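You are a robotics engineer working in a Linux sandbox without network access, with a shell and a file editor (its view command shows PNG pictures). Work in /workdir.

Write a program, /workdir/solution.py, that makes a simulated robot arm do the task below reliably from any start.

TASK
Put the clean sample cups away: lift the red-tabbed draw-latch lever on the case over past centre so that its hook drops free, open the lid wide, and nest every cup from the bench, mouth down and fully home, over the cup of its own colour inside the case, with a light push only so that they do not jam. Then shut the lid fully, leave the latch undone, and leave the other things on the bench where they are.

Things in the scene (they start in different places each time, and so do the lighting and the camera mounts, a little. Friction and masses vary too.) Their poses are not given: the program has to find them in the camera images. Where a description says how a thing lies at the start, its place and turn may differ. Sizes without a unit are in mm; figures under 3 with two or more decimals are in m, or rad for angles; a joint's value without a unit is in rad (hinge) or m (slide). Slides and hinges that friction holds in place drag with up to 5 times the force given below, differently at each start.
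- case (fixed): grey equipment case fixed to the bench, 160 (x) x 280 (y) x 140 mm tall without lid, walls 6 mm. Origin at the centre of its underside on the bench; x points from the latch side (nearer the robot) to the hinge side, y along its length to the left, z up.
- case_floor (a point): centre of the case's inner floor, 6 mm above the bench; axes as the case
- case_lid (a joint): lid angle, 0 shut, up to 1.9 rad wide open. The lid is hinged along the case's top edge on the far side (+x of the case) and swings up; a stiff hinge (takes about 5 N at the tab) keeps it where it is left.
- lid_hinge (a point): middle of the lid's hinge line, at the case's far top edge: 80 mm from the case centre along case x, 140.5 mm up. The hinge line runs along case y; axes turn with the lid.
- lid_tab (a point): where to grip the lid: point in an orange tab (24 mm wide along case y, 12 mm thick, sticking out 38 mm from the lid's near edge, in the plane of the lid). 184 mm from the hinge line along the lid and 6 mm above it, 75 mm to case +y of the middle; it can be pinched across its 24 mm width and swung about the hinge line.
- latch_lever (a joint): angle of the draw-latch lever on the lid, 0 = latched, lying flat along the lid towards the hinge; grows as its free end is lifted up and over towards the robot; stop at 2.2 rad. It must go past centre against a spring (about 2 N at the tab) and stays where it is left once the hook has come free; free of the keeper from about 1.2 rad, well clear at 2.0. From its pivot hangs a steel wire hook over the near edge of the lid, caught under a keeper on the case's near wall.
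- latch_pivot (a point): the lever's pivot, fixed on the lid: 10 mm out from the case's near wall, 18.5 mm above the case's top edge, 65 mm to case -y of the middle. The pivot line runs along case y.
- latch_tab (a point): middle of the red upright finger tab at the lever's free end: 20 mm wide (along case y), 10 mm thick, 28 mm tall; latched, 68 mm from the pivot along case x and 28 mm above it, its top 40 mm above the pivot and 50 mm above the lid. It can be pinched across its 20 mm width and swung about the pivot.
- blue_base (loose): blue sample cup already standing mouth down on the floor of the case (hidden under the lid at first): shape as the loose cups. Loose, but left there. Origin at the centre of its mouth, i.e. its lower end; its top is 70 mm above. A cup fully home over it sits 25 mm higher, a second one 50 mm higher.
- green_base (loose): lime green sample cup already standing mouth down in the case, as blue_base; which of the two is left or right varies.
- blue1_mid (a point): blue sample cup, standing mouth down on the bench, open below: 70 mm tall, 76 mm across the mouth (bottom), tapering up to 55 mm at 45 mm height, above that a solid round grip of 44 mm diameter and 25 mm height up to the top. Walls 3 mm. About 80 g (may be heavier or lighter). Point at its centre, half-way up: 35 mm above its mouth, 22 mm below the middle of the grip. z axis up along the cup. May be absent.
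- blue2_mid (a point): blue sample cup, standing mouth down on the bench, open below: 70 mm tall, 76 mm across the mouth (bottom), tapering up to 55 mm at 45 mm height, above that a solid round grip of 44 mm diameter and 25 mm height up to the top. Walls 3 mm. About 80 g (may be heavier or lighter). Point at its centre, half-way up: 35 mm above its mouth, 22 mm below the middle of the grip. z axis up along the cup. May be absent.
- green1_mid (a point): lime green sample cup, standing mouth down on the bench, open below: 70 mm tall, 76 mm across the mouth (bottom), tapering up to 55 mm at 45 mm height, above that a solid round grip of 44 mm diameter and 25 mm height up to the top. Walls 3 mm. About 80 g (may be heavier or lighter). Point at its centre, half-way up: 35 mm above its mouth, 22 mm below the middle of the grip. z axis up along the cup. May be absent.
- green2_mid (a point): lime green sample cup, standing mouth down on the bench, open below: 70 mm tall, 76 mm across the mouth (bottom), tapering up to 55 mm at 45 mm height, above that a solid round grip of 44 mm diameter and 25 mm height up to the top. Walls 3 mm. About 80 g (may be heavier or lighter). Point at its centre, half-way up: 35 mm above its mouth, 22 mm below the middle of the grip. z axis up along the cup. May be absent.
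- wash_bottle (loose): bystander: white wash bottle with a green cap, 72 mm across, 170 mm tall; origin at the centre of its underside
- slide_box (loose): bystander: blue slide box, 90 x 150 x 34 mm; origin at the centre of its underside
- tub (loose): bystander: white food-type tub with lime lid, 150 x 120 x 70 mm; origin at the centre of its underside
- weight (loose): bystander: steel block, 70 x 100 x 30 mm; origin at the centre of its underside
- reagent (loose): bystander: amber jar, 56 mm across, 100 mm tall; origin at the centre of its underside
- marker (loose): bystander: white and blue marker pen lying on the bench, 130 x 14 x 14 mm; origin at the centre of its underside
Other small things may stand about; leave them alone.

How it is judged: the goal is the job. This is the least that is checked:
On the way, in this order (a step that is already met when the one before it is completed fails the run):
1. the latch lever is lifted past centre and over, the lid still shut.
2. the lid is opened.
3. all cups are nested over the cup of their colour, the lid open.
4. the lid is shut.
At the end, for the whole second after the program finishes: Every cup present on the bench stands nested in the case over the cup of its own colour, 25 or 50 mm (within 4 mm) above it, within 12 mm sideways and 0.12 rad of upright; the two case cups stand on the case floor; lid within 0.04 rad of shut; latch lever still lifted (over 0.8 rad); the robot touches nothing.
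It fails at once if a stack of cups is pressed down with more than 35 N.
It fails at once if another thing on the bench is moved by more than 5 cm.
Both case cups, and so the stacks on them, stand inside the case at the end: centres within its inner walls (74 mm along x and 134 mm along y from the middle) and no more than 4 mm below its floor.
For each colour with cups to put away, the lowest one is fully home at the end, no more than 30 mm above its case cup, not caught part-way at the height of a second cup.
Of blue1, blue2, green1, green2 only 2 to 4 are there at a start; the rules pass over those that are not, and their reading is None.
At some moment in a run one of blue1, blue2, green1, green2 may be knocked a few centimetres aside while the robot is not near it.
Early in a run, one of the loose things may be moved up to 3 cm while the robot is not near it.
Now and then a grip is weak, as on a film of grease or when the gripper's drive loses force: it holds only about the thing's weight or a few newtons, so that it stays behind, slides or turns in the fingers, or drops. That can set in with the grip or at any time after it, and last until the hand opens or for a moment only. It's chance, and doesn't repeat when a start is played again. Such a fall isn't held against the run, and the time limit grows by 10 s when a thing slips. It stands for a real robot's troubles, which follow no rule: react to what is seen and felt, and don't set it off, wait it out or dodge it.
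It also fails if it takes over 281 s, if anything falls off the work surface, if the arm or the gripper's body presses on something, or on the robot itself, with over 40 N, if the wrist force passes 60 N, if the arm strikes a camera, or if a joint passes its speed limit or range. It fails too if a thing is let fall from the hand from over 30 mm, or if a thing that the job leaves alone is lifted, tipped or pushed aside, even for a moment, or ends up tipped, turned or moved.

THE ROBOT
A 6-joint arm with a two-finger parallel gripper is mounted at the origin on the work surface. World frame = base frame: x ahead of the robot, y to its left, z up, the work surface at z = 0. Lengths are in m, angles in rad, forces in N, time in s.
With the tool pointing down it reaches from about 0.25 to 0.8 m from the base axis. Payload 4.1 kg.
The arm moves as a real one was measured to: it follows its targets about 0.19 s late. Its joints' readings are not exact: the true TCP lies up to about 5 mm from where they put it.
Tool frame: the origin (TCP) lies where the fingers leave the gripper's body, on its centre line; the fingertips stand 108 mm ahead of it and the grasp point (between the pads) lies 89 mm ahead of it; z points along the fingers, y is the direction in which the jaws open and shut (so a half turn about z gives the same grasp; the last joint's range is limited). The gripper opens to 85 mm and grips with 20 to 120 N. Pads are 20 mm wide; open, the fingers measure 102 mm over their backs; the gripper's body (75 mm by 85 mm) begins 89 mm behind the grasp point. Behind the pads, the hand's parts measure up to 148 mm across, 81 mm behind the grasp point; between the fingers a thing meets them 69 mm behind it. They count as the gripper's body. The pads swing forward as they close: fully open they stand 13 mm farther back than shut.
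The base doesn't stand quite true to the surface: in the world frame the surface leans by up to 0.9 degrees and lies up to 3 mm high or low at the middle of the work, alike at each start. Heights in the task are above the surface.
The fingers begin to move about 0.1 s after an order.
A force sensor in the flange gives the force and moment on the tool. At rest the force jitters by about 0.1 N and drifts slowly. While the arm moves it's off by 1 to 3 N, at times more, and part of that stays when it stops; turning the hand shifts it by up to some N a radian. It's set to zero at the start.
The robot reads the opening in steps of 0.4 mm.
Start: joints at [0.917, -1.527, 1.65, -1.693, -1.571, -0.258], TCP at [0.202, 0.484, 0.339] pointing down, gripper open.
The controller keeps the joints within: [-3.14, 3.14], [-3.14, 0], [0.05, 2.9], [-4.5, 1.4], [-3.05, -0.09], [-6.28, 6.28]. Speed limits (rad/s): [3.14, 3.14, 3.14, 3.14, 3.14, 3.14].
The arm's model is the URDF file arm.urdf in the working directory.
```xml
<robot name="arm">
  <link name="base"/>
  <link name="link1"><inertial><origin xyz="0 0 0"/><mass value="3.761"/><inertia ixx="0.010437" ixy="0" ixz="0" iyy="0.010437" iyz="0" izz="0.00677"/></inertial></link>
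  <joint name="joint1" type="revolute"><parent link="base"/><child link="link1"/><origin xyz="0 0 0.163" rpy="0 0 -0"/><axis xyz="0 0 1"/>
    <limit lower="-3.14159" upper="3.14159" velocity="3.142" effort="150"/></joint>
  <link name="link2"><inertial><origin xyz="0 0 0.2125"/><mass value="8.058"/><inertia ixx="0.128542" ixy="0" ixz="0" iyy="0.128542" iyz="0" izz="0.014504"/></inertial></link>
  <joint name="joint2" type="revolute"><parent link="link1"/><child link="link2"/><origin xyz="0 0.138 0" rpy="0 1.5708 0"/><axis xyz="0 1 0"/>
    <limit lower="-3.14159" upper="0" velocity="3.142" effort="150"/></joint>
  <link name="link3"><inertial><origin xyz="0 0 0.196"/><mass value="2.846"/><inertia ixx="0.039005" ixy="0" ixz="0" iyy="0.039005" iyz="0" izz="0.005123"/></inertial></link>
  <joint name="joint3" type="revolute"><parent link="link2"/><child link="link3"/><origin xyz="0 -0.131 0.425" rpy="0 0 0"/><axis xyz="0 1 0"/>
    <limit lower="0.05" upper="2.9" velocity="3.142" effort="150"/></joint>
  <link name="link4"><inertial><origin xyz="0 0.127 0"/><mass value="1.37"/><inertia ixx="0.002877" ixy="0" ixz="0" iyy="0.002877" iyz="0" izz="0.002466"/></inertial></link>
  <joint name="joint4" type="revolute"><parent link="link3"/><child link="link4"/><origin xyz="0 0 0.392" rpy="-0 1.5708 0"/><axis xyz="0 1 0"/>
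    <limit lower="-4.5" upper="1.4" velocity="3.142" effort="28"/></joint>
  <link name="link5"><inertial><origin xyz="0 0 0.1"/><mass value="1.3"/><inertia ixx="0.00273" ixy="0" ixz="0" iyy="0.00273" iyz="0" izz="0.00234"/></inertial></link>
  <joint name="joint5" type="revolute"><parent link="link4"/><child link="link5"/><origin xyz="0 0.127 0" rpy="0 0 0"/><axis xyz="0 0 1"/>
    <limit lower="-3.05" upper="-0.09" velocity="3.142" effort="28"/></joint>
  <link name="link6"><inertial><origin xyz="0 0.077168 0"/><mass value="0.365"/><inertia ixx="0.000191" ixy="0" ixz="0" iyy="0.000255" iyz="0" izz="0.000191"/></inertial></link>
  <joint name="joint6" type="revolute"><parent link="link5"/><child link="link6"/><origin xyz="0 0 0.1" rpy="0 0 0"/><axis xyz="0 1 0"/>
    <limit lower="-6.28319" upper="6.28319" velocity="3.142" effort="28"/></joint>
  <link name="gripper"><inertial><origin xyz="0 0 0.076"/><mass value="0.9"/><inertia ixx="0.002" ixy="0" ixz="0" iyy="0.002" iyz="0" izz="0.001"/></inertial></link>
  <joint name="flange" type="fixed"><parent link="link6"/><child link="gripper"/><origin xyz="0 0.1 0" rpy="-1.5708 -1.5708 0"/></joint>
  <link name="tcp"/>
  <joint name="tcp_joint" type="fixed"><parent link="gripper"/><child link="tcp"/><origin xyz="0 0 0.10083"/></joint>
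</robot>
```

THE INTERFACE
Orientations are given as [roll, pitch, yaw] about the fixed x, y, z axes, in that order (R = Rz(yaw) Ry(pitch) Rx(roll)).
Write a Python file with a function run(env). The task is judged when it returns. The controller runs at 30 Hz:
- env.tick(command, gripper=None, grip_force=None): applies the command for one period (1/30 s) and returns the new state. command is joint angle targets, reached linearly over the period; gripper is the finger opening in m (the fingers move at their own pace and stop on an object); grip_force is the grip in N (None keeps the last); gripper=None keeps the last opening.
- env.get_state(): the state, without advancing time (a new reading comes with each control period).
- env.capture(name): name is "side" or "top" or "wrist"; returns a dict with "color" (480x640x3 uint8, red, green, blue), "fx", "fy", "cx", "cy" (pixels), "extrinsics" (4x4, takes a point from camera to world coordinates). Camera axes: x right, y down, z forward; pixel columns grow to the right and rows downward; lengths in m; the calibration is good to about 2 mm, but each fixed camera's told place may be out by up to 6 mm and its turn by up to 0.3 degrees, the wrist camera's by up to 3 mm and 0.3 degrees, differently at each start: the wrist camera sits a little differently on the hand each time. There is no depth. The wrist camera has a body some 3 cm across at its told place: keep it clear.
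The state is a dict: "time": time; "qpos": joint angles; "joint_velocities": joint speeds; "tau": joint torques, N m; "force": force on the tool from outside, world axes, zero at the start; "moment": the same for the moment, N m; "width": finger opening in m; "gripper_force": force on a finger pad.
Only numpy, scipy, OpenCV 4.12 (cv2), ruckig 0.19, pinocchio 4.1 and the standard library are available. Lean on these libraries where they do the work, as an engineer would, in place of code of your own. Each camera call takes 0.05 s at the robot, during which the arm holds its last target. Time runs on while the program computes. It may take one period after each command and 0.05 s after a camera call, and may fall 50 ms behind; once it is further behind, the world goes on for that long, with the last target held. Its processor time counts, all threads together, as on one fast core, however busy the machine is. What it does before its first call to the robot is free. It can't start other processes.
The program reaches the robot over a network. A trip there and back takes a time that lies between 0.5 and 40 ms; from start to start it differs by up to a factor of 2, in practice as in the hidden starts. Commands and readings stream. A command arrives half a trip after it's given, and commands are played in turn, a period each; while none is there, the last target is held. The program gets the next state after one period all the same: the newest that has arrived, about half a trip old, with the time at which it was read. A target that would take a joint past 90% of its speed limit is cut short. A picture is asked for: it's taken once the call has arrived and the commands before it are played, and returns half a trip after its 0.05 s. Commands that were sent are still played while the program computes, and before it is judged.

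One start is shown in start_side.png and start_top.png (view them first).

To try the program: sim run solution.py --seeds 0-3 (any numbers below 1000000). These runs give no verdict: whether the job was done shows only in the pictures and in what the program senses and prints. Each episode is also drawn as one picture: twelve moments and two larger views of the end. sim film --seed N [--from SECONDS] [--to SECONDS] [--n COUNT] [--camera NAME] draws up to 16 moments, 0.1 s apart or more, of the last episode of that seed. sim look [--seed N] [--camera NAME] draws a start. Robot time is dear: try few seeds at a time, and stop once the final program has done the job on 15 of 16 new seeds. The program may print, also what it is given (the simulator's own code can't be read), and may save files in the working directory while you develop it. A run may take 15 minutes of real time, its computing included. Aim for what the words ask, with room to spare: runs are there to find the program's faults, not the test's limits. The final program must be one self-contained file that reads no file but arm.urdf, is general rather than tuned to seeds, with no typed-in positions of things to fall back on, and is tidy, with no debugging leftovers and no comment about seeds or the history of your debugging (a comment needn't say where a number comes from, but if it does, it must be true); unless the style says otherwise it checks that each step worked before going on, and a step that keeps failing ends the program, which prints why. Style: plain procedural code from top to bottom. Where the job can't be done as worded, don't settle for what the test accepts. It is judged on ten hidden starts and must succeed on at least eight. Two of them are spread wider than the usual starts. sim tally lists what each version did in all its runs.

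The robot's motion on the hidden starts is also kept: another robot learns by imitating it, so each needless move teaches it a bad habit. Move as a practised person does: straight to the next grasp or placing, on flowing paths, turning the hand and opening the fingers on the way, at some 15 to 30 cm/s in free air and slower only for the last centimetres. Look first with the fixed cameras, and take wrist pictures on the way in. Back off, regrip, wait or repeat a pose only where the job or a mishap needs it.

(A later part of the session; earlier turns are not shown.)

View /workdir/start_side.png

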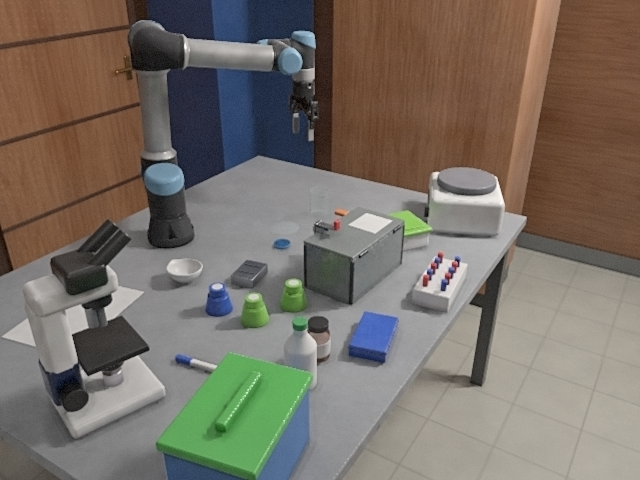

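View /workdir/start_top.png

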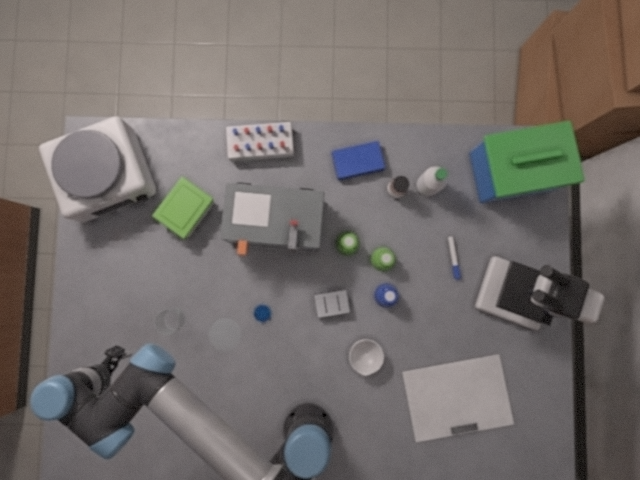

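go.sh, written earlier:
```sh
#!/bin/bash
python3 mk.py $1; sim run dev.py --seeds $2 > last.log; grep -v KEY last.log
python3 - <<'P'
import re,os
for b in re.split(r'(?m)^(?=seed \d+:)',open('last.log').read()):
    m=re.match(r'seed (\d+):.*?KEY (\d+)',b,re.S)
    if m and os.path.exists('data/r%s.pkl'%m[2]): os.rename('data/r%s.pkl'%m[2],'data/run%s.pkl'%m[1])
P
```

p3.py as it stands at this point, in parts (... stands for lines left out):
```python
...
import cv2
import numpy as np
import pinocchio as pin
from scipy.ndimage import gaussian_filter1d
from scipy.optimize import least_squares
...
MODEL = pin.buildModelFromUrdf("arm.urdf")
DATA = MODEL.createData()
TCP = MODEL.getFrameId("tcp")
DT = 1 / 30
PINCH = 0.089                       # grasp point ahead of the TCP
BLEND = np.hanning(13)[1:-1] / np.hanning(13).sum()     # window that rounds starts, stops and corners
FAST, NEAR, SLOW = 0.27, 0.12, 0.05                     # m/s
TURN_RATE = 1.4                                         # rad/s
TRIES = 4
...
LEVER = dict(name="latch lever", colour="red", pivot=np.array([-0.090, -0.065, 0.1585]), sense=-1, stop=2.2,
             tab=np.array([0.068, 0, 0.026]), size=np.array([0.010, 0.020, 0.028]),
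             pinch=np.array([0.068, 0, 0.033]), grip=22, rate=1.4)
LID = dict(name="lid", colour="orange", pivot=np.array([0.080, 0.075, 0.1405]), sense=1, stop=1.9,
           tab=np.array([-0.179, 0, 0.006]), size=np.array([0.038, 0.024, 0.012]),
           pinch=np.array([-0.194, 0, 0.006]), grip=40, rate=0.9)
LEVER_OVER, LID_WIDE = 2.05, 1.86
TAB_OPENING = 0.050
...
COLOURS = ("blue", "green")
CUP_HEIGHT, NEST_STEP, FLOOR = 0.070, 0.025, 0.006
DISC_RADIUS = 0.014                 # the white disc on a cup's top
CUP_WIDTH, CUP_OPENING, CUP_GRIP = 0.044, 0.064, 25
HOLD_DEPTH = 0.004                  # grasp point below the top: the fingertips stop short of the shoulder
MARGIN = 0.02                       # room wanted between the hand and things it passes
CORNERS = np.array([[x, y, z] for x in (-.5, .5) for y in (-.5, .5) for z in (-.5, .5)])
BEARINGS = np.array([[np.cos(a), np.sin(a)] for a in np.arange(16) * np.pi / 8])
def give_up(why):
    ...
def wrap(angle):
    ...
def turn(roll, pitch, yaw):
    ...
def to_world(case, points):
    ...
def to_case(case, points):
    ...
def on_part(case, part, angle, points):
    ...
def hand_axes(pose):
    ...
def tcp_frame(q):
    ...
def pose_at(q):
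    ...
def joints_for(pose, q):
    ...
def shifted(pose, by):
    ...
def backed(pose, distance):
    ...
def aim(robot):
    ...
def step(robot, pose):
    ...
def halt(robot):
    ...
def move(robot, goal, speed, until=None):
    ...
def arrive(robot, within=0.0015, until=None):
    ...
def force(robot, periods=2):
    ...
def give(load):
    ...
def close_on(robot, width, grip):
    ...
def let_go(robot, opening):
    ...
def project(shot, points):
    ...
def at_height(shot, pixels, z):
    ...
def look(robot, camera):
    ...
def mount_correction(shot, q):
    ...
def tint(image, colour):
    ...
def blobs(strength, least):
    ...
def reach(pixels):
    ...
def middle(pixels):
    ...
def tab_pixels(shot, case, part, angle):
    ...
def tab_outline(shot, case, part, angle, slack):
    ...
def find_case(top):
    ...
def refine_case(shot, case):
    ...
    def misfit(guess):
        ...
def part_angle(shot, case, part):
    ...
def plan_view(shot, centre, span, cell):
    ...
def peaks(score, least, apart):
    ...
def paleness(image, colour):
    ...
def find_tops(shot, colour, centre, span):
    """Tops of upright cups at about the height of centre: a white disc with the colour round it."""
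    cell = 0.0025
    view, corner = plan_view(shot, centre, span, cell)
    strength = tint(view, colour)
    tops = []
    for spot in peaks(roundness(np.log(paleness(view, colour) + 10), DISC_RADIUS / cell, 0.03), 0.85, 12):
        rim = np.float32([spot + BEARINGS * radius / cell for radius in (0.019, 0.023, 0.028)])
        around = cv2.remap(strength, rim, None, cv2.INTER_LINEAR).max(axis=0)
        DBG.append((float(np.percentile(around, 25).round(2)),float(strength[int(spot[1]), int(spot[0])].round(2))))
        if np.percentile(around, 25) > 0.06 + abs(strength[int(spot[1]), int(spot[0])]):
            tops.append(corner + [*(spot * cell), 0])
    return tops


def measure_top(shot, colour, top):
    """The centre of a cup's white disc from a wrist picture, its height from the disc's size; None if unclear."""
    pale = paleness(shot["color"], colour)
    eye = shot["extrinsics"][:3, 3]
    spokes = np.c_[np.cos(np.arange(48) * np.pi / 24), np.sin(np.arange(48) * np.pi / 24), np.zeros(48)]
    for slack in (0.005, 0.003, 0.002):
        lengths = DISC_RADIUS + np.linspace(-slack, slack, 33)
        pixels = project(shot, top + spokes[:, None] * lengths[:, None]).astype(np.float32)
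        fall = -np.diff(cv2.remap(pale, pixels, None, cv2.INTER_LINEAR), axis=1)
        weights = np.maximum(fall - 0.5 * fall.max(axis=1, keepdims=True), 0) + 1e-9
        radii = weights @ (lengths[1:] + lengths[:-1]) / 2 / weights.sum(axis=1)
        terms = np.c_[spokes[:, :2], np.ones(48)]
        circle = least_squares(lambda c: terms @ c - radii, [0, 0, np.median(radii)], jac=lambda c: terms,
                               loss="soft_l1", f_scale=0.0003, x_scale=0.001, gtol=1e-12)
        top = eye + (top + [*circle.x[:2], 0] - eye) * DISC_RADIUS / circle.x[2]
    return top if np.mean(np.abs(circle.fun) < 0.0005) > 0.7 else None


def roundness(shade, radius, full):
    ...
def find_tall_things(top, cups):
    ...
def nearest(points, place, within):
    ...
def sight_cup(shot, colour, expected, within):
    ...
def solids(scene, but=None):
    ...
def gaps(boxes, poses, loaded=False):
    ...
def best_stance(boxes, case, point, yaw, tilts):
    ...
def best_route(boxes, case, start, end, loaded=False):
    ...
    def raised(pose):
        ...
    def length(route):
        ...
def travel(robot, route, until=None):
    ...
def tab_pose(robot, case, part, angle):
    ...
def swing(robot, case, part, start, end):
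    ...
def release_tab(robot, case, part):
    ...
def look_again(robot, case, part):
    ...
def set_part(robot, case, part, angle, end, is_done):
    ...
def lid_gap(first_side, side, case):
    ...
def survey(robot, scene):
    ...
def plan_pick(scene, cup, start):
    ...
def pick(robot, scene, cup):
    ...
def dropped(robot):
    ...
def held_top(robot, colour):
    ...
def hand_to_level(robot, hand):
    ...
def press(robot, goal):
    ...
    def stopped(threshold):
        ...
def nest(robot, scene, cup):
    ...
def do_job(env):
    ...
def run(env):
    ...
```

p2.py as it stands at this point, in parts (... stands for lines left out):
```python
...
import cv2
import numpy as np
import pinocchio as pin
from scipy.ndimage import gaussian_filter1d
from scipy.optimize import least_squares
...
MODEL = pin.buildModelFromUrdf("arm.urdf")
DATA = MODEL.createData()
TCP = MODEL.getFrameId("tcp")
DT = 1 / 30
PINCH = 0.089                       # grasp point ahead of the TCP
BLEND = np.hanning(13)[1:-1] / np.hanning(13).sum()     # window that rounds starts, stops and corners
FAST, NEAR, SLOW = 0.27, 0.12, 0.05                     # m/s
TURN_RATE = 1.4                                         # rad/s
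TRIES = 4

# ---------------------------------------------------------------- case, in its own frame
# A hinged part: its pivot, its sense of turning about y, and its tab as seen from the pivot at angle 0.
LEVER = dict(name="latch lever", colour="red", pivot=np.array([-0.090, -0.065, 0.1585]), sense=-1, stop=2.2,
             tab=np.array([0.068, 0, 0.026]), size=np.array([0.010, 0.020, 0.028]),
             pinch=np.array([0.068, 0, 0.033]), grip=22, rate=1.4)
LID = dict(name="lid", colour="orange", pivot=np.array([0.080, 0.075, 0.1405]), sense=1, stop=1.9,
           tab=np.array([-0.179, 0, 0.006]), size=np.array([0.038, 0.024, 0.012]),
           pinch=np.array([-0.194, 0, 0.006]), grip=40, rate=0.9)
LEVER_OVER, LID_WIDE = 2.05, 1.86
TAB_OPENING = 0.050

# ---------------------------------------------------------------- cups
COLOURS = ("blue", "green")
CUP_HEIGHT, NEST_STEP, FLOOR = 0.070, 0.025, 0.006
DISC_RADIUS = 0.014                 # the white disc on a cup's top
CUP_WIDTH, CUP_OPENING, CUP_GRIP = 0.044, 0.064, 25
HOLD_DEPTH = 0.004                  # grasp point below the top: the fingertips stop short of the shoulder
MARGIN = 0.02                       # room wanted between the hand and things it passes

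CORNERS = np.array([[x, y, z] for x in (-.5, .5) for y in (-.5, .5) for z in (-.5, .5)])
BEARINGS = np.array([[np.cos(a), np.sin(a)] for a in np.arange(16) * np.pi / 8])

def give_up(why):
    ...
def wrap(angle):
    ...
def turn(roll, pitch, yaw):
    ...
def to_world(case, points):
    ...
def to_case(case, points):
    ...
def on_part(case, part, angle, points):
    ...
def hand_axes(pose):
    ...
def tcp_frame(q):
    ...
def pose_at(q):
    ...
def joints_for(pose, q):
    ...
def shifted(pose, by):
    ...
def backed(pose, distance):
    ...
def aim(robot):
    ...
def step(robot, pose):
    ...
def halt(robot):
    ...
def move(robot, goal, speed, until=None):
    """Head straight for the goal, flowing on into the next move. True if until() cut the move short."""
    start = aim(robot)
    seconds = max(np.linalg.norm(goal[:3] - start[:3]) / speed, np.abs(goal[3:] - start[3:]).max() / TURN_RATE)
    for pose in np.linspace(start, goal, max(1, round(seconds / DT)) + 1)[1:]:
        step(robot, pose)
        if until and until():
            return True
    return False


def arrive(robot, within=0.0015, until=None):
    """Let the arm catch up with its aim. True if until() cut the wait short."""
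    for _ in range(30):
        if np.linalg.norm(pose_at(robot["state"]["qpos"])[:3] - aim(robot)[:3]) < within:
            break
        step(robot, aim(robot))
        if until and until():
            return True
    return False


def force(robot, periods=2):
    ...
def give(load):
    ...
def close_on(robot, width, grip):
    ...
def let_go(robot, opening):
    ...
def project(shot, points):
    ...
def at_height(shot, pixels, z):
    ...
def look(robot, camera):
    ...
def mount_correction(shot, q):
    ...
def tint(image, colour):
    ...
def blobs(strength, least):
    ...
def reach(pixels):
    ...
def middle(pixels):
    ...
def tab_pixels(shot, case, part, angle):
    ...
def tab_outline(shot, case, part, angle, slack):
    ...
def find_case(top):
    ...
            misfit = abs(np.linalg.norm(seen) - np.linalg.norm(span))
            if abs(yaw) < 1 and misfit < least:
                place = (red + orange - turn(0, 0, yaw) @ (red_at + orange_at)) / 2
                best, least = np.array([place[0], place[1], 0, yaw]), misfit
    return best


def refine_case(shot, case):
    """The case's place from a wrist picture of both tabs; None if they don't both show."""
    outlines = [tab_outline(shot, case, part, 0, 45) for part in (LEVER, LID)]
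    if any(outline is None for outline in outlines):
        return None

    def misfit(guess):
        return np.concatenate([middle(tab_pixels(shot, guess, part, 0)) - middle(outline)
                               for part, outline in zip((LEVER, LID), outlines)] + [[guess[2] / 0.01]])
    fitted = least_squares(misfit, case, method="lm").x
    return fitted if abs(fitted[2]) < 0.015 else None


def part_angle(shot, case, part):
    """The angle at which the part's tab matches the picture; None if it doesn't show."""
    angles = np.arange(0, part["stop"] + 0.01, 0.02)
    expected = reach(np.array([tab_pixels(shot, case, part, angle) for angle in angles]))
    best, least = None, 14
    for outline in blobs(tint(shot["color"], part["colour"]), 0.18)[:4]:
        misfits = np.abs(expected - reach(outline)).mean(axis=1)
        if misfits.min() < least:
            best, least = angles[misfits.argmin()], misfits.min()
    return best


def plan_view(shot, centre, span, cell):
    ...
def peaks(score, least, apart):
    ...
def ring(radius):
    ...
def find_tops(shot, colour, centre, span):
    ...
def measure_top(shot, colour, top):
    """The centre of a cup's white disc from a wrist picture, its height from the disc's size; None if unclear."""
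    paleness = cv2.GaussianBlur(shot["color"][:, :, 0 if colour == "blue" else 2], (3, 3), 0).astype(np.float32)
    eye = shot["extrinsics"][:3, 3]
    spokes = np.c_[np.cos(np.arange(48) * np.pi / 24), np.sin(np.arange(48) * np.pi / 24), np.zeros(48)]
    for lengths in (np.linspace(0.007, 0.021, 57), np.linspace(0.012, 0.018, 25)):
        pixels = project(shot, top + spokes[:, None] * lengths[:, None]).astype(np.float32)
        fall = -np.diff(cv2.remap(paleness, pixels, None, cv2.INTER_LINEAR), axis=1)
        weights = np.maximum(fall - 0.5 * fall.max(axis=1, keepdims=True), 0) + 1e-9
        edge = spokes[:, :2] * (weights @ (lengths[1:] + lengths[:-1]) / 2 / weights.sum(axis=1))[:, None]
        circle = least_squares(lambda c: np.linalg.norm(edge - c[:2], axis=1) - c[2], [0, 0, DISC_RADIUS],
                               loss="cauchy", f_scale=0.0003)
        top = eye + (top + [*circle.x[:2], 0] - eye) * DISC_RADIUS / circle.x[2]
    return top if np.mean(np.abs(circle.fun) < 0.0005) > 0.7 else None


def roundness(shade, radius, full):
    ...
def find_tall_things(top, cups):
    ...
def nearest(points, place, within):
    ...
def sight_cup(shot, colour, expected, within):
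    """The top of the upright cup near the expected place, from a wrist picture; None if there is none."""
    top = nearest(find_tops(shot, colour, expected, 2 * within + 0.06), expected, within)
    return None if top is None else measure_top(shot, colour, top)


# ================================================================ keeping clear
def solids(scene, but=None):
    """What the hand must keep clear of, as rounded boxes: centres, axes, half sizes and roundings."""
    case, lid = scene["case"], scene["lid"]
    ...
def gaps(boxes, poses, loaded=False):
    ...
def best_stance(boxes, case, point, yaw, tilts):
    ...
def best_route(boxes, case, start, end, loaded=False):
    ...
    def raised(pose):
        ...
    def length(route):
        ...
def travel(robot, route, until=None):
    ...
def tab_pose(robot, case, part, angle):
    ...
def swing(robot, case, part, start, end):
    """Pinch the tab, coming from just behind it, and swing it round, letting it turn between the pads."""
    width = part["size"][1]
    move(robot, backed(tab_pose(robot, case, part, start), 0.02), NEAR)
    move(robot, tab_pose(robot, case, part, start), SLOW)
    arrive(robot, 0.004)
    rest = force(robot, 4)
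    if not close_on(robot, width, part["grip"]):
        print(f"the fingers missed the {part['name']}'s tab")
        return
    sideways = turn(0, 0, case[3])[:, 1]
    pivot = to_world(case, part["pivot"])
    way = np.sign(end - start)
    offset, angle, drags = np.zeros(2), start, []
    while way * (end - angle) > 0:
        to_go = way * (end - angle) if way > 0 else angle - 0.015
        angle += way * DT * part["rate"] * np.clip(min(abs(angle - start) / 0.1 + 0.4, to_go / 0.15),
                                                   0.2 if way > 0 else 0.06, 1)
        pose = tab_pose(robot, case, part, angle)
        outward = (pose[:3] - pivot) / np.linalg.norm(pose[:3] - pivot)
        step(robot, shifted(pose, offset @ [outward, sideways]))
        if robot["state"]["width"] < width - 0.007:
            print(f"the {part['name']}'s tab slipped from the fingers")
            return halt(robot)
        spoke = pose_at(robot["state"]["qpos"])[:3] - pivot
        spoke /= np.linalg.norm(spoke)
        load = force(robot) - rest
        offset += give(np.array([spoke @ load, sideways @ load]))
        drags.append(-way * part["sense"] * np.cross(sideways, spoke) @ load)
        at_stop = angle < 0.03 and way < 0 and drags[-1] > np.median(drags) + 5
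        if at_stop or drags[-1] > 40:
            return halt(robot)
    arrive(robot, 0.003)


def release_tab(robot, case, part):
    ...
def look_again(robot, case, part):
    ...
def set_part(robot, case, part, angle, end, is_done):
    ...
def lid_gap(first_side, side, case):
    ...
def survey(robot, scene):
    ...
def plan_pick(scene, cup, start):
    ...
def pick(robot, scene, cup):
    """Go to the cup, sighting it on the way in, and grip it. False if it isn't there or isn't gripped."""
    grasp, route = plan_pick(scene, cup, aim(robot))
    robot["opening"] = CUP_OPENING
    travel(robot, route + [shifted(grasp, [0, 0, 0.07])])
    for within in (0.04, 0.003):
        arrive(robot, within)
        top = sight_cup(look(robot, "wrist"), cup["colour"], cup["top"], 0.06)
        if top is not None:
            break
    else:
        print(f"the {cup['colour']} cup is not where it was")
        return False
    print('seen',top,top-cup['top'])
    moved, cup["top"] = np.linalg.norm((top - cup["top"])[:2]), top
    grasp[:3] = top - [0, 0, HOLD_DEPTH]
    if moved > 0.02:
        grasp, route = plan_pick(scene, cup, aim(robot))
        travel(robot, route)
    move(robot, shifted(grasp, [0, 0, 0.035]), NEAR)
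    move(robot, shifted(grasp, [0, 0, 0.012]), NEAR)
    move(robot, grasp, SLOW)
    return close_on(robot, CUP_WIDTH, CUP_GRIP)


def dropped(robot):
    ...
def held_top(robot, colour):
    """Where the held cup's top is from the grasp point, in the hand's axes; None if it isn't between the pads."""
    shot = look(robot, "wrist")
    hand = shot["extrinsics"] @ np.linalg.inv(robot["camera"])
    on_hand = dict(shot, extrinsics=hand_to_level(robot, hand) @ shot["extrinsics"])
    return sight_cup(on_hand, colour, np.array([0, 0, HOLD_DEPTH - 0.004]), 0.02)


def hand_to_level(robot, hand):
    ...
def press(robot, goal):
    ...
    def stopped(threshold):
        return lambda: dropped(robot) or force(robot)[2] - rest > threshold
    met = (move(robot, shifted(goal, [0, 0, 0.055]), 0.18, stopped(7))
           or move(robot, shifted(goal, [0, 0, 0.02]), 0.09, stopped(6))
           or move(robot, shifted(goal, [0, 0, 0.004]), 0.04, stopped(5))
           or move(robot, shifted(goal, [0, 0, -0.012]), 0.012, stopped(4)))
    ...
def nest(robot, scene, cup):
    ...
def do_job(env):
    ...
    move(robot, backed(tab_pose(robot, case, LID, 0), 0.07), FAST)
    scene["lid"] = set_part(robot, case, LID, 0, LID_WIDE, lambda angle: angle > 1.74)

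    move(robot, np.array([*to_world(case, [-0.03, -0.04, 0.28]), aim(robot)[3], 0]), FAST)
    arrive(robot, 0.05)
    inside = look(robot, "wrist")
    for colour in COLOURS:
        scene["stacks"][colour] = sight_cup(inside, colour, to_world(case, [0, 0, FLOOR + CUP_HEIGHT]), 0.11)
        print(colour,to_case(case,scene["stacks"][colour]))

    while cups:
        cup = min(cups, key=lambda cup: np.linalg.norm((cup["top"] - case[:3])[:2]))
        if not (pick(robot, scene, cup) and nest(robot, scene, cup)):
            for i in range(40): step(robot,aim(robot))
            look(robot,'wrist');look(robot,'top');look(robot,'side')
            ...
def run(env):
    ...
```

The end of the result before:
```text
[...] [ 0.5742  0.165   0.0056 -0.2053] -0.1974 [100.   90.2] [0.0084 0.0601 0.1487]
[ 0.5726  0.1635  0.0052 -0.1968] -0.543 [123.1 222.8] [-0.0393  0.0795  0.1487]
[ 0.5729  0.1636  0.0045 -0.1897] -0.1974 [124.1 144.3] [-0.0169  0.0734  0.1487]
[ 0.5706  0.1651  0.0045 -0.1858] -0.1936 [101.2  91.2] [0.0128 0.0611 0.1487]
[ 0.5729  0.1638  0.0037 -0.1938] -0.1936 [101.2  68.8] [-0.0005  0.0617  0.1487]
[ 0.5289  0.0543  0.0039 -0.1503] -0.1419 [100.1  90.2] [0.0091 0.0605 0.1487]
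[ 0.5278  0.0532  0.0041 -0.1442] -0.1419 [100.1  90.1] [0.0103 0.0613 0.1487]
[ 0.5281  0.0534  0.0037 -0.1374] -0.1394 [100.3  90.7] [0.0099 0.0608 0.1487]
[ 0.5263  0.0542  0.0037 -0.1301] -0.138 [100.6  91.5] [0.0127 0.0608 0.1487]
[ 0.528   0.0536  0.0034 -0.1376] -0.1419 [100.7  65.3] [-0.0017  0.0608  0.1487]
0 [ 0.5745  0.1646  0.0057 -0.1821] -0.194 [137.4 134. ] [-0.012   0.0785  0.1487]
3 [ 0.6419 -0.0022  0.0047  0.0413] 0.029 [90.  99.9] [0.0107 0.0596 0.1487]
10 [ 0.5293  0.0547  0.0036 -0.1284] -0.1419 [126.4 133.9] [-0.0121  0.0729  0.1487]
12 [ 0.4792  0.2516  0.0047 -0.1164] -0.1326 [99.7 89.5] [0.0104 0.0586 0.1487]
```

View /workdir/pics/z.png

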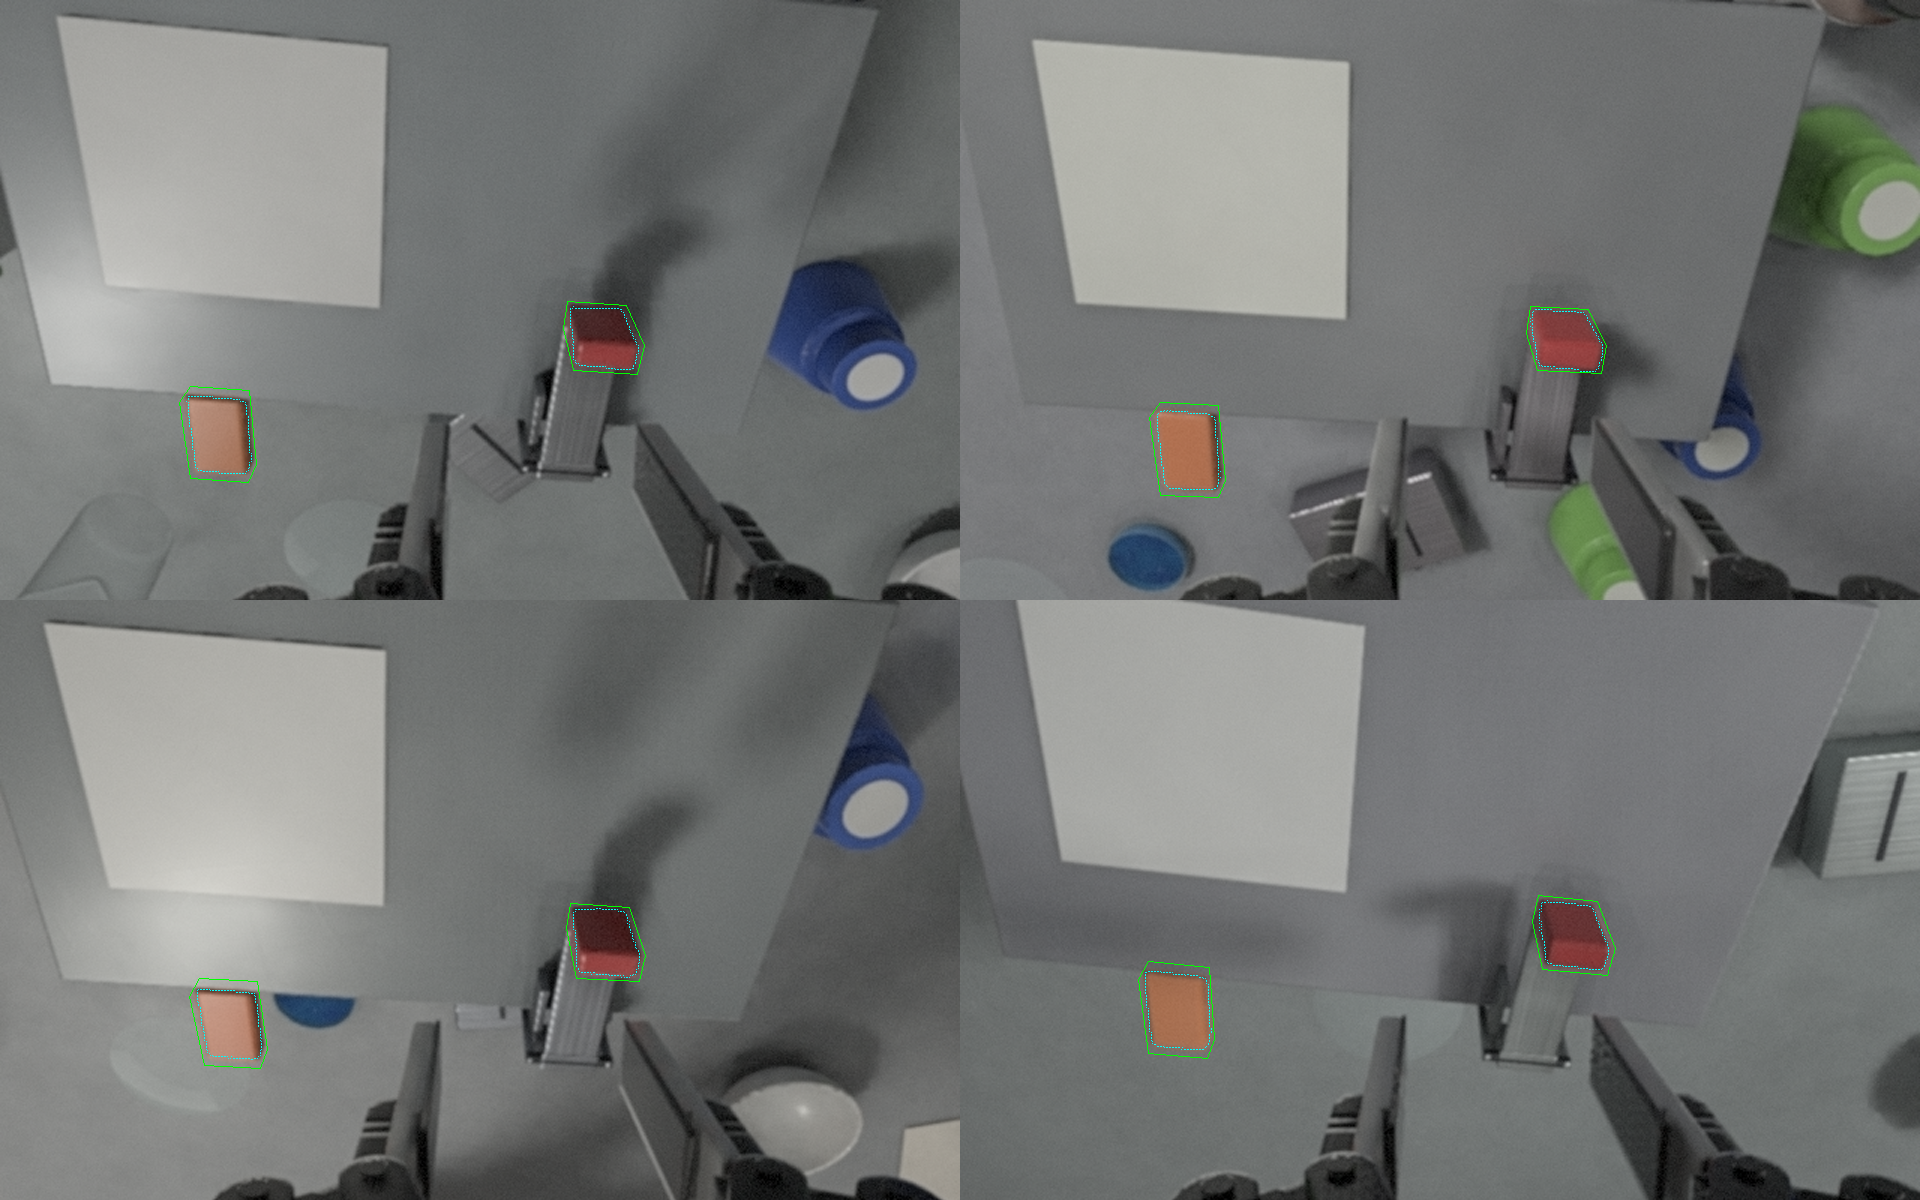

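```bash
cd /workdir; python3 - <<'E'
s=open('p3.py').read()
s=s.replace("        DBG.append((float(np.percentile(around, 25).round(2)),float(strength[int(spot[1]), int(spot[0])].round(2))))\n","")
s=s.replace('''        lengths = DISC_RADIUS + np.linspace(-slack, slack, 33)
        pixels = project(shot, top + spokes[:, None] * lengths[:, None]).astype(np.float32)
        fall = -np.diff(cv2.remap(pale, pixels, None, cv2.INTER_LINEAR), axis=1)
        weights = np.maximum(fall - 0.5 * fall.max(axis=1, keepdims=True), 0) + 1e-9
        radii = weights @ (lengths[1:] + lengths[:-1]) / 2 / weights.sum(axis=1)
''','''        radii = DISC_RADIUS + edge_offsets(shot, pale, top + DISC_RADIUS * spokes, spokes, slack)
''')
a=s.index('def refine_case');b=s.index('def part_angle')
s=s[:a]+'''def edge_offsets(shot, shade, points, outward, slack):
    """How far out from each point, within the slack, the shade falls most steeply."""
    offsets = np.linspace(-slack, slack, 33)
    pixels = project(shot, points[:, None] + outward[:, None] * offsets[:, None]).astype(np.float32)
    fall = -np.diff(cv2.remap(shade, pixels, None, cv2.INTER_LINEAR), axis=1)
    weights = np.maximum(fall - 0.5 * fall.max(axis=1, keepdims=True), 0) + 1e-9
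    return weights @ (offsets[1:] + offsets[:-1]) / 2 / weights.sum(axis=1)


def refine_case(shot, case):
    """The case's place from a wrist picture: first from both tabs, then from the label's edges. None without tabs."""
    outlines = [tab_outline(shot, case, part, 0, 45) for part in (LEVER, LID)]
    if any(outline is None for outline in outlines):
        return None
    middles = np.array([middle(outline) for outline in outlines])

    def tab_misfit(guess):
        return (np.array([middle(tab_pixels(shot, guess, part, 0)) for part in (LEVER, LID)]) - middles).ravel()
    case = least_squares(tab_misfit, case, method="lm").x
    if abs(case[2]) > 0.02:
        return None

    outward = np.repeat([[1, 0, 0], [0, 1, 0], [-1, 0, 0], [0, -1, 0]], 12, axis=0)
    rim = LABEL + LABEL_HALF * (outward + np.tile(np.linspace(-0.85, 0.85, 12), 4)[:, None] * outward[:, [1, 0, 2]])
    shade = cv2.GaussianBlur(shot["color"][:, :, 1], (3, 3), 0).astype(np.float32)
    offsets = edge_offsets(shot, shade, to_world(case, rim), outward @ turn(0, 0, case[3]).T, 0.006)
    edges = project(shot, to_world(case, rim + outward * offsets[:, None]))

    def label_misfit(guess):
        return ((to_case(guess, at_height(shot, edges, guess[2] + LABEL[2])) - rim) * outward).sum(axis=1) * 1000
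    fit = least_squares(label_misfit, case, loss="cauchy", f_scale=0.5, x_scale=[1, 1, 1, 10])
    return fit.x if (np.abs(fit.fun) < 0.6).reshape(4, 12).sum(axis=1).min() >= 5 else case


'''+s[b:]
s=s.replace('''TAB_OPENING = 0.050
''','''TAB_OPENING = 0.050
LABEL, LABEL_HALF = np.array([0.010, 0.060, 0.149]), np.array([0.045, 0.050, 0])       # white label on the lid
''')
s=s.replace('''    return None if top is None else measure_top(shot, colour, top)
''','''    return None if top is None else measure_top(shot, colour, top)


def at_level(shot, point, z):
    """The point moved along the camera's line of sight to height z."""
    return at_height(shot, project(shot, point), z)
''')
s=s.replace('''its height from the disc's size; None if unclear."""''','''its height from the disc's size; as given if unclear."""''').replace('''    eye = shot["extrinsics"][:3, 3]
''','''    eye, given = shot["extrinsics"][:3, 3], top
''').replace("> 0.7 else None","> 0.7 else given")
s=s.replace('''        scene["stacks"][colour] = sight_cup(inside, colour, to_world(case, [0, 0, FLOOR + CUP_HEIGHT]), 0.11)
''','''        top = sight_cup(inside, colour, to_world(case, [0, 0, FLOOR + CUP_HEIGHT]), 0.11)
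        scene["stacks"][colour] = at_level(inside, top, case[2] + FLOOR + CUP_HEIGHT)
''')
s=s.replace('''        top = sight_cup(look(robot, "wrist"), cup["colour"], cup["top"], 0.06)
        if top is not None:
''','''        shot = look(robot, "wrist")
        top = sight_cup(shot, cup["colour"], cup["top"], 0.06)
        if top is not None:
            top = at_level(shot, top, (top[2] + scene["case"][2] + CUP_HEIGHT) / 2)
''')
s=s.replace("> 0.008:\n        return False\n    scene","> 0.011:\n        return False\n    scene")
s=s.replace("CUP_GRIP = 0.044, 0.064, 25","CUP_GRIP = 0.044, 0.064, 20")
s=s.replace("0.033]), grip=22, rate=1.4)","0.033]), grip=20, rate=1.2, roll=0.002)").replace("grip=40, rate=0.9)","grip=40, rate=0.9, roll=0.0)")
s=s.replace('''        outward = (pose[:3] - pivot) / np.linalg.norm(pose[:3] - pivot)
        step(robot, shifted(pose, offset @ [outward, sideways]))
''','''        outward = (pose[:3] - pivot) / np.linalg.norm(pose[:3] - pivot)
        step(robot, shifted(pose, part["roll"] * (angle - start) * outward))
''').replace('''        offset += give(np.array([spoke @ load, sideways @ load]))
''','''        yielding = give(np.array([spoke @ load, sideways @ load]))
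        offset += yielding
        robot["trail"][:, :3] += yielding @ [spoke, sideways]
''').replace("part[\"roll\"] * (angle - start) * outward))","(offset + [part[\"roll\"] * (angle - start), 0]) @ [outward, sideways]))")
s=s.replace('''or move(robot, shifted(goal, [0, 0, 0.004]), 0.04, stopped(5))
           or move(robot, shifted(goal, [0, 0, -0.012]), 0.012, stopped(4)))''','''or move(robot, shifted(goal, [0, 0, 0.004]), 0.04, stopped(5))
           or move(robot, shifted(goal, [0, 0, -0.014]), 0.010, stopped(3.5)))''')
open('p3.py','w').write(s)
E
sed -i 's/p2.py/p3.py/' tr.py tr2.py; python3 t7.py | cut -c1-50; ./go.sh p3.py 3,10,24-33 | grep -v -E "pick|seat|drawn|printed|'top'"
```

```text
[ 0.5736  0.1649  0.0054 -0.1948] -0.1974 [100.2  
[ 0.5736  0.1645  0.0052 -0.1937] -0.543 [123.1 22
[ 0.5734  0.1644  0.0049 -0.1952] -0.1974 [124.1 1
[ 0.5705  0.1649  0.0075 -0.192 ] -0.19 [99.8 90.4
[ 0.5731  0.1649  0.0043 -0.1966] -0.1974 [100.8  
[ 0.5287  0.0543  0.0051 -0.1423] -0.1419 [99.7 89
[ 0.5287  0.054   0.0047 -0.1413] -0.1419 [99.7 89
[ 0.5286  0.0538  0.0043 -0.1411] -0.1394 [100.   
[ 0.526   0.0536  0.0068 -0.1371] -0.1371 [99.4 90
[ 0.528   0.0536  0.0035 -0.1376] -0.1419 [100.6  
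0 [ 0.5737  0.1644  0.0041 -0.1961] -0.1936 [138.4
3 [ 0.6421 -0.0027  0.0048  0.0295] 0.0286 [ 90. 1
10 [ 0.5287  0.0542  0.0029 -0.1434] -0.1419 [126.
12 [ 0.4792  0.2516  0.0048 -0.1163] -0.1326 [99.7
seed 3: ran (43.11 s, 0.07 s of it while the program computed)
  peaks (forces smoothed over 0.04 s; joint_speed as a share of its limit): {'wrist_N': 31.73, 'joint_speed': 0.29}
    [3.1] [ 0.6418 -0.0032  0.0033  0.0296]
    [7.5] angle latch lever 2.04
    [13.0] angle lid 1.86
    [14.0] blue [ 0.0032 -0.0658  0.076 ]
    [14.0] green [-0.0097  0.0609  0.076 ]
    [15.2] seen [ 0.5132 -0.1952  0.0755] [0.0032 0.0048 0.0055]
    [18.3] in hand [-0.      0.0001  0.0033]
    [20.0] met True [0.     0.     0.0015]
    [20.3] after [-0.     -0.0002  0.0013]
    [21.7] seen [ 0.6492 -0.237   0.0722] [0.0017 0.003  0.0022]
    [25.2] in hand [-0.0002 -0.0005  0.0028]
    [27.4] met True [ 0.0001  0.     -0.0025]
    [27.6] after [-0.0001 -0.0003 -0.0026]
    [29.6] seen [ 0.3994 -0.1676  0.0733] [0.0019 0.0024 0.0033]
    [33.0] in hand [-0.0003 -0.0003  0.0003]
    [34.8] met True [ 0.      0.     -0.0013]
    [35.0] after [-0.0002 -0.0003 -0.0015]
    [41.2] angle lid 0.0
    [41.8] gap 0.0011538887334848868
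    [41.8] done: the cups are put away and the lid is shut
seed 10: ran (51.68 s, 0.13 s of it while the program computed)
  peaks (forces smoothed over 0.04 s; joint_speed as a share of its limit): {'wrist_N': 28.39, 'joint_speed': 0.55}
    [2.7] [ 0.529   0.0542  0.0028 -0.1434]
    [7.1] angle latch lever 2.08
    [12.6] angle lid 1.86
    [13.7] blue [-0.0029 -0.055   0.076 ]
    [13.7] green [-0.0015  0.0571  0.076 ]
    [14.9] seen [ 0.4834 -0.1493  0.0753] [ 0.0034 -0.0018  0.0053]
    [17.9] in hand [-0.0005  0.0002  0.003 ]
    [19.6] met True [0.0001 0.     0.0016]
    [19.9] after [-0.     -0.0001  0.0019]
    [21.7] seen [ 0.5763 -0.2456  0.0735] [ 0.0038 -0.0031  0.0035]
    [25.0] in hand [-0.0004  0.      0.0031]
    [26.7] met True [ 0.0001  0.     -0.0002]
    [27.0] after [-0.     -0.      0.0002]
    [28.8] seen [ 0.4737 -0.3066  0.0731] [ 0.0037 -0.0041  0.0031]
    [32.5] in hand [-0.0004 -0.      0.0034]
    [34.4] met True [ 0.0001  0.     -0.0006]
    [34.7] after [-0.0025 -0.0025  0.    ]
    [37.5] seen [ 0.4639 -0.4302  0.074 ] [ 0.0039 -0.0027  0.004 ]
    [41.6] in hand [-0.0001  0.0003  0.0039]
    [43.3] met True [0.0001 0.0001 0.0001]
    [43.6] after [-0.0025 -0.0025  0.    ]
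    [49.7] angle lid 0.0
    [50.3] gap -0.00039135579321845313
    [50.3] done: the cups are put away and the lid is shut
seed 24: ran (37.16 s, 0.08 s of it while the program computed)
  peaks (forces smoothed over 0.04 s; joint_speed as a share of its limit): {'wrist_N': 23.43, 'joint_speed': 0.28}
    [2.6] [0.6216 0.1695 0.0039 0.0099]
    [6.9] angle latch lever 2.06
    [12.4] angle lid 1.86
    [13.4] blue [ 0.0033 -0.057   0.076 ]
    [13.4] green [0.0007 0.0624 0.076 ]
    [14.7] seen [ 0.5648 -0.0683  0.076 ] [ 0.0098 -0.0083  0.006 ]
    [17.7] in hand [-0.0001  0.0004  0.0026]
    [19.5] met True [0.0001 0.     0.0009]
    [19.8] after [ 0.0001 -0.      0.0013]
    [22.3] seen [ 0.428  -0.3447  0.0735] [ 0.008  -0.0097  0.0035]
    [26.7] in hand [-0.0005 -0.0003  0.0031]
    [28.8] met True [ 0.0001  0.0001 -0.0021]
    [29.0] after [ 0.     -0.0006 -0.0025]
    [35.3] angle lid 0.0
    [35.9] gap 0.0007459541509078881
    [35.9] done: the cups are put away and the lid is shut
seed 25: ran (54.06 s, 0.1 s of it while the program computed)
  peaks (forces smoothed over 0.04 s; joint_speed as a share of its limit): {'wrist_N': 24.94, 'joint_speed': 0.29}
    [2.4] [ 0.5282  0.1535  0.0044 -0.0394]
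    [6.8] angle latch lever 2.1
    [12.2] angle lid 1.84
    [13.3] blue [-0.0102 -0.0646  0.076 ]
    [13.3] green [-0.011   0.0573  0.076 ]
    [14.5] seen [ 0.5142 -0.0914  0.0735] [0.0092 0.0011 0.0035]
    [18.0] in hand [-0.0008 -0.001   0.0019]
    [20.1] met True [ 0.0001  0.0001 -0.0027]
    [20.4] after [ 0.0001 -0.0001 -0.0024]
    [22.8] seen [ 0.6862 -0.1333  0.0755] [ 0.0087 -0.0008  0.0055]
    [26.3] in hand [ 0.0001 -0.0002  0.0024]
    [28.1] met True [ 0.0001  0.     -0.0002]
    [28.4] after [ 0.0002 -0.      0.0002]
    [30.9] seen [ 0.4363 -0.3755  0.075 ] [ 0.0063 -0.003   0.005 ]
    [34.7] in hand [-0.0002 -0.0006  0.0026]
    [36.6] met True [ 0.0001  0.0001 -0.0016]
    [36.9] after [-0.0002 -0.0003 -0.0015]
    [39.3] seen [ 0.5679 -0.4004  0.0744] [ 0.0079 -0.0029  0.0044]
    [43.7] in hand [-0.     -0.0006  0.0031]
    [45.6] met True [ 0.0001  0.0001 -0.0015]
    [45.8] after [-0.0001 -0.0004 -0.0017]
    [52.2] angle lid 0.0
    [52.8] gap -0.0008996573107497115
    [52.8] done: the cups are put away and the lid is shut
seed 26: ran (45.85 s, 0.1 s of it while the program computed)
  peaks (forces smoothed over 0.04 s; joint_speed as a share of its limit): {'wrist_N': 28.69, 'joint_speed': 0.45}
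    [2.4] [0.549  0.1706 0.0053 0.0896]
    [6.7] angle latch lever 2.12
    [12.2] angle lid 1.84
    [13.2] blue [-0.0019  0.0629  0.076 ]
    [13.2] green [-0.0083 -0.0645  0.076 ]
    [14.6] seen [ 0.4679 -0.1087  0.0758] [ 0.0104 -0.0037  0.0058]
    [17.8] in hand [-0.0005 -0.0002  0.001 ]
    [20.7] met False [ 0.0001  0.     -0.0103]
    [20.9] after [ 0.0001 -0.0001 -0.0025]
    [22.8] seen [ 0.608  -0.1941  0.0727] [ 0.0105 -0.0041  0.0027]
    [26.7] in hand [0.0007 0.0013 0.0064]
    [28.5] met True [ 0.0001  0.0001 -0.0001]
    [28.8] after [ 0.0001 -0.0001 -0.0001]
    [31.3] seen [ 0.4507 -0.2367  0.0772] [ 0.0107 -0.0042  0.0072]
    [34.8] in hand [ 0.0001  0.0002 -0.0008]
    [37.1] met True [ 0.0001  0.     -0.0063]
    [37.4] after [-0.0002 -0.0004 -0.0035]
    [43.9] angle lid 0.0
    [44.5] gap -1.2596128301904038e-05
    [44.5] done: the cups are put away and the lid is shut
seed 27: ran (47.48 s, 0.12 s of it while the program computed)
  peaks (forces smoothed over 0.04 s; joint_speed as a share of its limit): {'wrist_N': 22.32, 'joint_speed': 0.25}
    [2.6] [ 0.6226  0.164   0.0036 -0.0718]
    [7.0] angle latch lever 2.08
    [12.4] angle lid 1.84
    [13.5] blue [-0.0058 -0.0555  0.076 ]
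    [13.5] green [0.007 0.065 0.076]
    [15.0] seen [ 0.6238 -0.1601  0.0733] [-0.0012  0.0024  0.0033]
    [18.7] in hand [-0.0006 -0.0009  0.0026]
    [20.7] met True [ 0.0001  0.0001 -0.0016]
    [21.0] after [-0.     -0.0001 -0.0014]
    [23.8] seen [ 0.6502 -0.3083  0.0728] [-0.0023  0.0042  0.0028]
    [28.0] in hand [-0.0007 -0.0005  0.0027]
    [29.9] met True [ 0.0001  0.0001 -0.0023]
    [30.2] after [-0.0005 -0.0003 -0.0028]
    [33.2] seen [ 0.5556 -0.3571  0.0759] [-0.0019  0.0029  0.0059]
    [37.0] in hand [0.     0.0001 0.0041]
    [38.7] met True [0.     0.     0.0018]
    [39.0] after [-0.0005 -0.0005  0.0011]
    [45.6] angle lid 0.0
    [46.1] gap -0.00033303317009434475
    [46.1] done: the cups are put away and the lid is shut
seed 28: ran (57.24 s, 0.22 s of it while the program computed)
  peaks (forces smoothed over 0.04 s; joint_speed as a share of its limit): {'wrist_N': 21.63, 'joint_speed': 0.31}
    [2.2] [ 0.5203  0.2544  0.0025 -0.1779]
    [6.5] angle latch lever 2.08
    [12.0] angle lid 1.84
    [13.0] blue [-0.0009 -0.0575  0.076 ]
    [13.0] green [-0.0091  0.0591  0.076 ]
    [14.9] seen [ 0.4654 -0.1826  0.072 ] [ 0.0029 -0.0076  0.002 ]
    [19.0] in hand [-0.0011  0.      0.0028]
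    [21.0] met True [ 0.0001  0.0001 -0.0016]
    [21.2] after [-0.0004 -0.     -0.0019]
    [24.3] seen [ 0.6585 -0.2002  0.0741] [ 0.0035 -0.0077  0.0041]
    [28.2] in hand [ 0.0001 -0.0005  0.0029]
    [30.0] met True [0.0001 0.0001 0.0008]
    [30.2] after [ 0.     -0.0001  0.0009]
    [32.8] seen [ 0.5682 -0.2771  0.0727] [ 0.0032 -0.0071  0.0027]
    [37.2] in hand [-0.0003 -0.0009  0.0031]
    [38.9] met True [ 0.      0.0001 -0.0007]
    [39.2] after [-0.0004 -0.0005 -0.0008]
    [42.4] seen [ 0.4896 -0.3732  0.073 ] [ 0.0021 -0.0057  0.003 ]
    [46.6] in hand [-0.0002 -0.0007  0.0035]
    [48.4] met True [ 0.0001  0.0001 -0.0006]
    [48.7] after [-0.0003 -0.0003 -0.0009]
    [55.3] angle lid 0.0
    [55.9] gap 0.0007024867515080487
    [55.9] done: the cups are put away and the lid is shut
seed 29: ran (21.77 s, 0.08 s of it while the program computed)
  peaks (forces smoothed over 0.04 s; joint_speed as a share of its limit): {'wrist_N': 22.61, 'joint_speed': 0.24}
    [2.4] [ 0.5675  0.2024  0.0048 -0.0863]
    [6.7] angle latch lever 2.12
    [12.2] angle lid 1.84
    [13.2] blue [-0.017  -0.0642  0.076 ]
    [13.2] green [-0.0124  0.0566  0.076 ]
    [15.0] seen [ 0.6494 -0.1954  0.0771] [ 0.0044 -0.0029  0.0071]
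    [19.0] in hand None
    [20.5] stopped: lost the cup
seed 30: ran (46.87 s, 0.09 s of it while the program computed)
  peaks (forces smoothed over 0.04 s; joint_speed as a share of its limit): {'wrist_N': 26.06, 'joint_speed': 0.42}
    [2.3] [0.5649 0.2254 0.0041 0.0395]
    [6.7] angle latch lever 2.1
    [12.2] angle lid 1.84
    [13.2] blue [0.0002 0.0675 0.076 ]
    [13.2] green [-0.0074 -0.0588  0.076 ]
    [15.0] seen [ 0.6136 -0.173   0.0749] [ 0.0086 -0.0005  0.0049]
    [18.5] in hand [-0.0019 -0.0017 -0.0004]
    [20.6] met True [ 0.      0.     -0.0034]
    [20.9] after [ 0.0002  0.     -0.0026]
    [23.1] seen [ 0.4805 -0.2117  0.072 ] [ 0.008  -0.0017  0.002 ]
    [27.1] in hand [0.001  0.001  0.0063]
    [28.9] met True [0.0001 0.0001 0.0002]
    [29.2] after [ 0.0001 -0.0001  0.0008]
    [32.2] seen [ 0.4871 -0.3289  0.0748] [ 0.0071 -0.0014  0.0048]
    [36.2] in hand [0.0005 0.     0.0016]
    [38.1] met True [ 0.0001  0.0001 -0.0023]
    [38.4] after [-0.0001 -0.0003 -0.0021]
    [45.0] angle lid 0.0
    [45.6] gap 0.004324511006071575
    [45.6] done: the cups are put away and the lid is shut
seed 31: ran (36.82 s, 0.11 s of it while the program computed)
  peaks (forces smoothed over 0.04 s; joint_speed as a share of its limit): {'wrist_N': 32.56, 'joint_speed': 0.48}
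    [2.9] [ 0.5477  0.0242  0.0028 -0.017 ]
    [7.3] angle latch lever 2.08
    [12.8] angle lid 1.84
    [13.8] blue [ 0.0079 -0.0644  0.076 ]
    [13.8] green [0.0019 0.0551 0.076 ]
    [15.2] seen [ 0.5808 -0.1877  0.0719] [-0.0067 -0.0027  0.0019]
    [18.7] in hand [-0.0007  0.0001  0.0031]
    [20.7] met True [ 0.0001 -0.     -0.0017]
    [21.0] after [ 0.0001 -0.0002 -0.0013]
    [23.0] seen [ 0.4496 -0.2121  0.0749] [-0.0054 -0.0046  0.0049]
    [26.2] in hand [-0.0002 -0.0001  0.0031]
    [27.9] met True [ 0.0001 -0.      0.0011]
    [28.2] after [0.0003 0.0004 0.0023]
    [34.9] angle lid 0.0
    [35.5] gap -0.014543154251931308
    [35.5] done: the cups are put away and the lid is shut
seed 32: ran (54.57 s, 0.06 s of it while the program computed)
  peaks (forces smoothed over 0.04 s; joint_speed as a share of its limit): {'wrist_N': 24.73, 'joint_speed': 0.55}
    [2.7] [ 0.6124  0.094   0.0029 -0.0688]
    [7.1] angle latch lever 2.12
    [12.6] angle lid 1.84
    [13.6] blue [-0.0021  0.0675  0.076 ]
    [13.6] green [-0.0009 -0.0602  0.076 ]
    [15.1] seen [ 0.5554 -0.2247  0.0715] [ 0.0054 -0.0147  0.0015]
    [18.8] in hand [ 0.0007 -0.0007  0.0057]
    [20.6] met True [0.0002 0.     0.0002]
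    [20.9] after [-0.0001 -0.0003  0.0005]
    [23.5] seen [ 0.6745 -0.2604  0.076 ] [ 0.007  -0.0129  0.006 ]
    [26.9] in hand [ 0.0018  0.0024 -0.0004]
    [28.8] met True [ 0.0001 -0.0001 -0.0013]
    [29.0] after [-0.0002 -0.0005 -0.0006]
    [31.2] seen [ 0.3723 -0.2702  0.0715] [ 0.0023 -0.0127  0.0015]
    [34.8] in hand [0.0016 0.002  0.0035]
    [36.8] met True [ 0.0001  0.0001 -0.0026]
    [37.0] after [-0.0005 -0.0001 -0.0021]
    [39.2] seen [ 0.5622 -0.3676  0.0715] [ 0.0022 -0.0151  0.0015]
    [43.3] in hand [0.0015 0.0018 0.0042]
    [45.2] met True [ 0.0001  0.0001 -0.0019]
    [45.5] after [-0.0002 -0.0003 -0.0013]
    [52.7] angle lid 0.0
    [53.3] gap -0.004311153891111433
    [53.3] done: the cups are put away and the lid is shut
seed 33: ran (50.97 s, 0.07 s of it while the program computed)
  peaks (forces smoothed over 0.04 s; joint_speed as a share of its limit): {'wrist_N': 28.01, 'joint_speed': 0.31}
    [2.9] [ 0.5755  0.0137  0.0048 -0.0995]
    [7.2] angle latch lever 2.12
    [12.8] angle lid 1.82
    [13.8] blue [-0.0111 -0.0602  0.076 ]
    [13.8] green [-0.0028  0.06    0.076 ]
    [15.0] seen [ 0.4102 -0.1346  0.0754] [ 0.0052 -0.0021  0.0054]
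    [18.1] in hand [-0.0004  0.0001  0.0022]
    [20.0] met True [ 0.0001  0.     -0.0012]
    [20.3] after [ 0.     -0.0001 -0.001 ]
    [22.0] seen [ 0.6169 -0.2705  0.0774] [ 0.0069 -0.0005  0.0074]
    [25.2] in hand [-0.0006  0.0002  0.002 ]
    [26.8] met True [0.0002 0.     0.0006]
    [27.1] after [ 0.     -0.      0.0011]
    [28.6] seen [ 0.4721 -0.2557  0.0754] [ 0.0046 -0.0007  0.0054]
    [32.2] in hand [-0.0001  0.0003  0.0026]
    [34.1] met True [ 0.     0.    -0.001]
    [34.4] after [-0.0025 -0.0025  0.    ]
    [36.7] seen [ 0.3407 -0.2716  0.0756] [ 0.0032 -0.0016  0.0056]
    [40.6] in hand [0.     0.0004 0.0022]
    [42.5] met True [ 0.0001  0.0001 -0.0016]
    [42.7] after [-0.0001 -0.0002 -0.0019]
    [49.1] angle lid 0.0
    [49.7] gap 0.0007540451193803491
    [49.7] done: the cups are put away and the lid is shut
12 run
```

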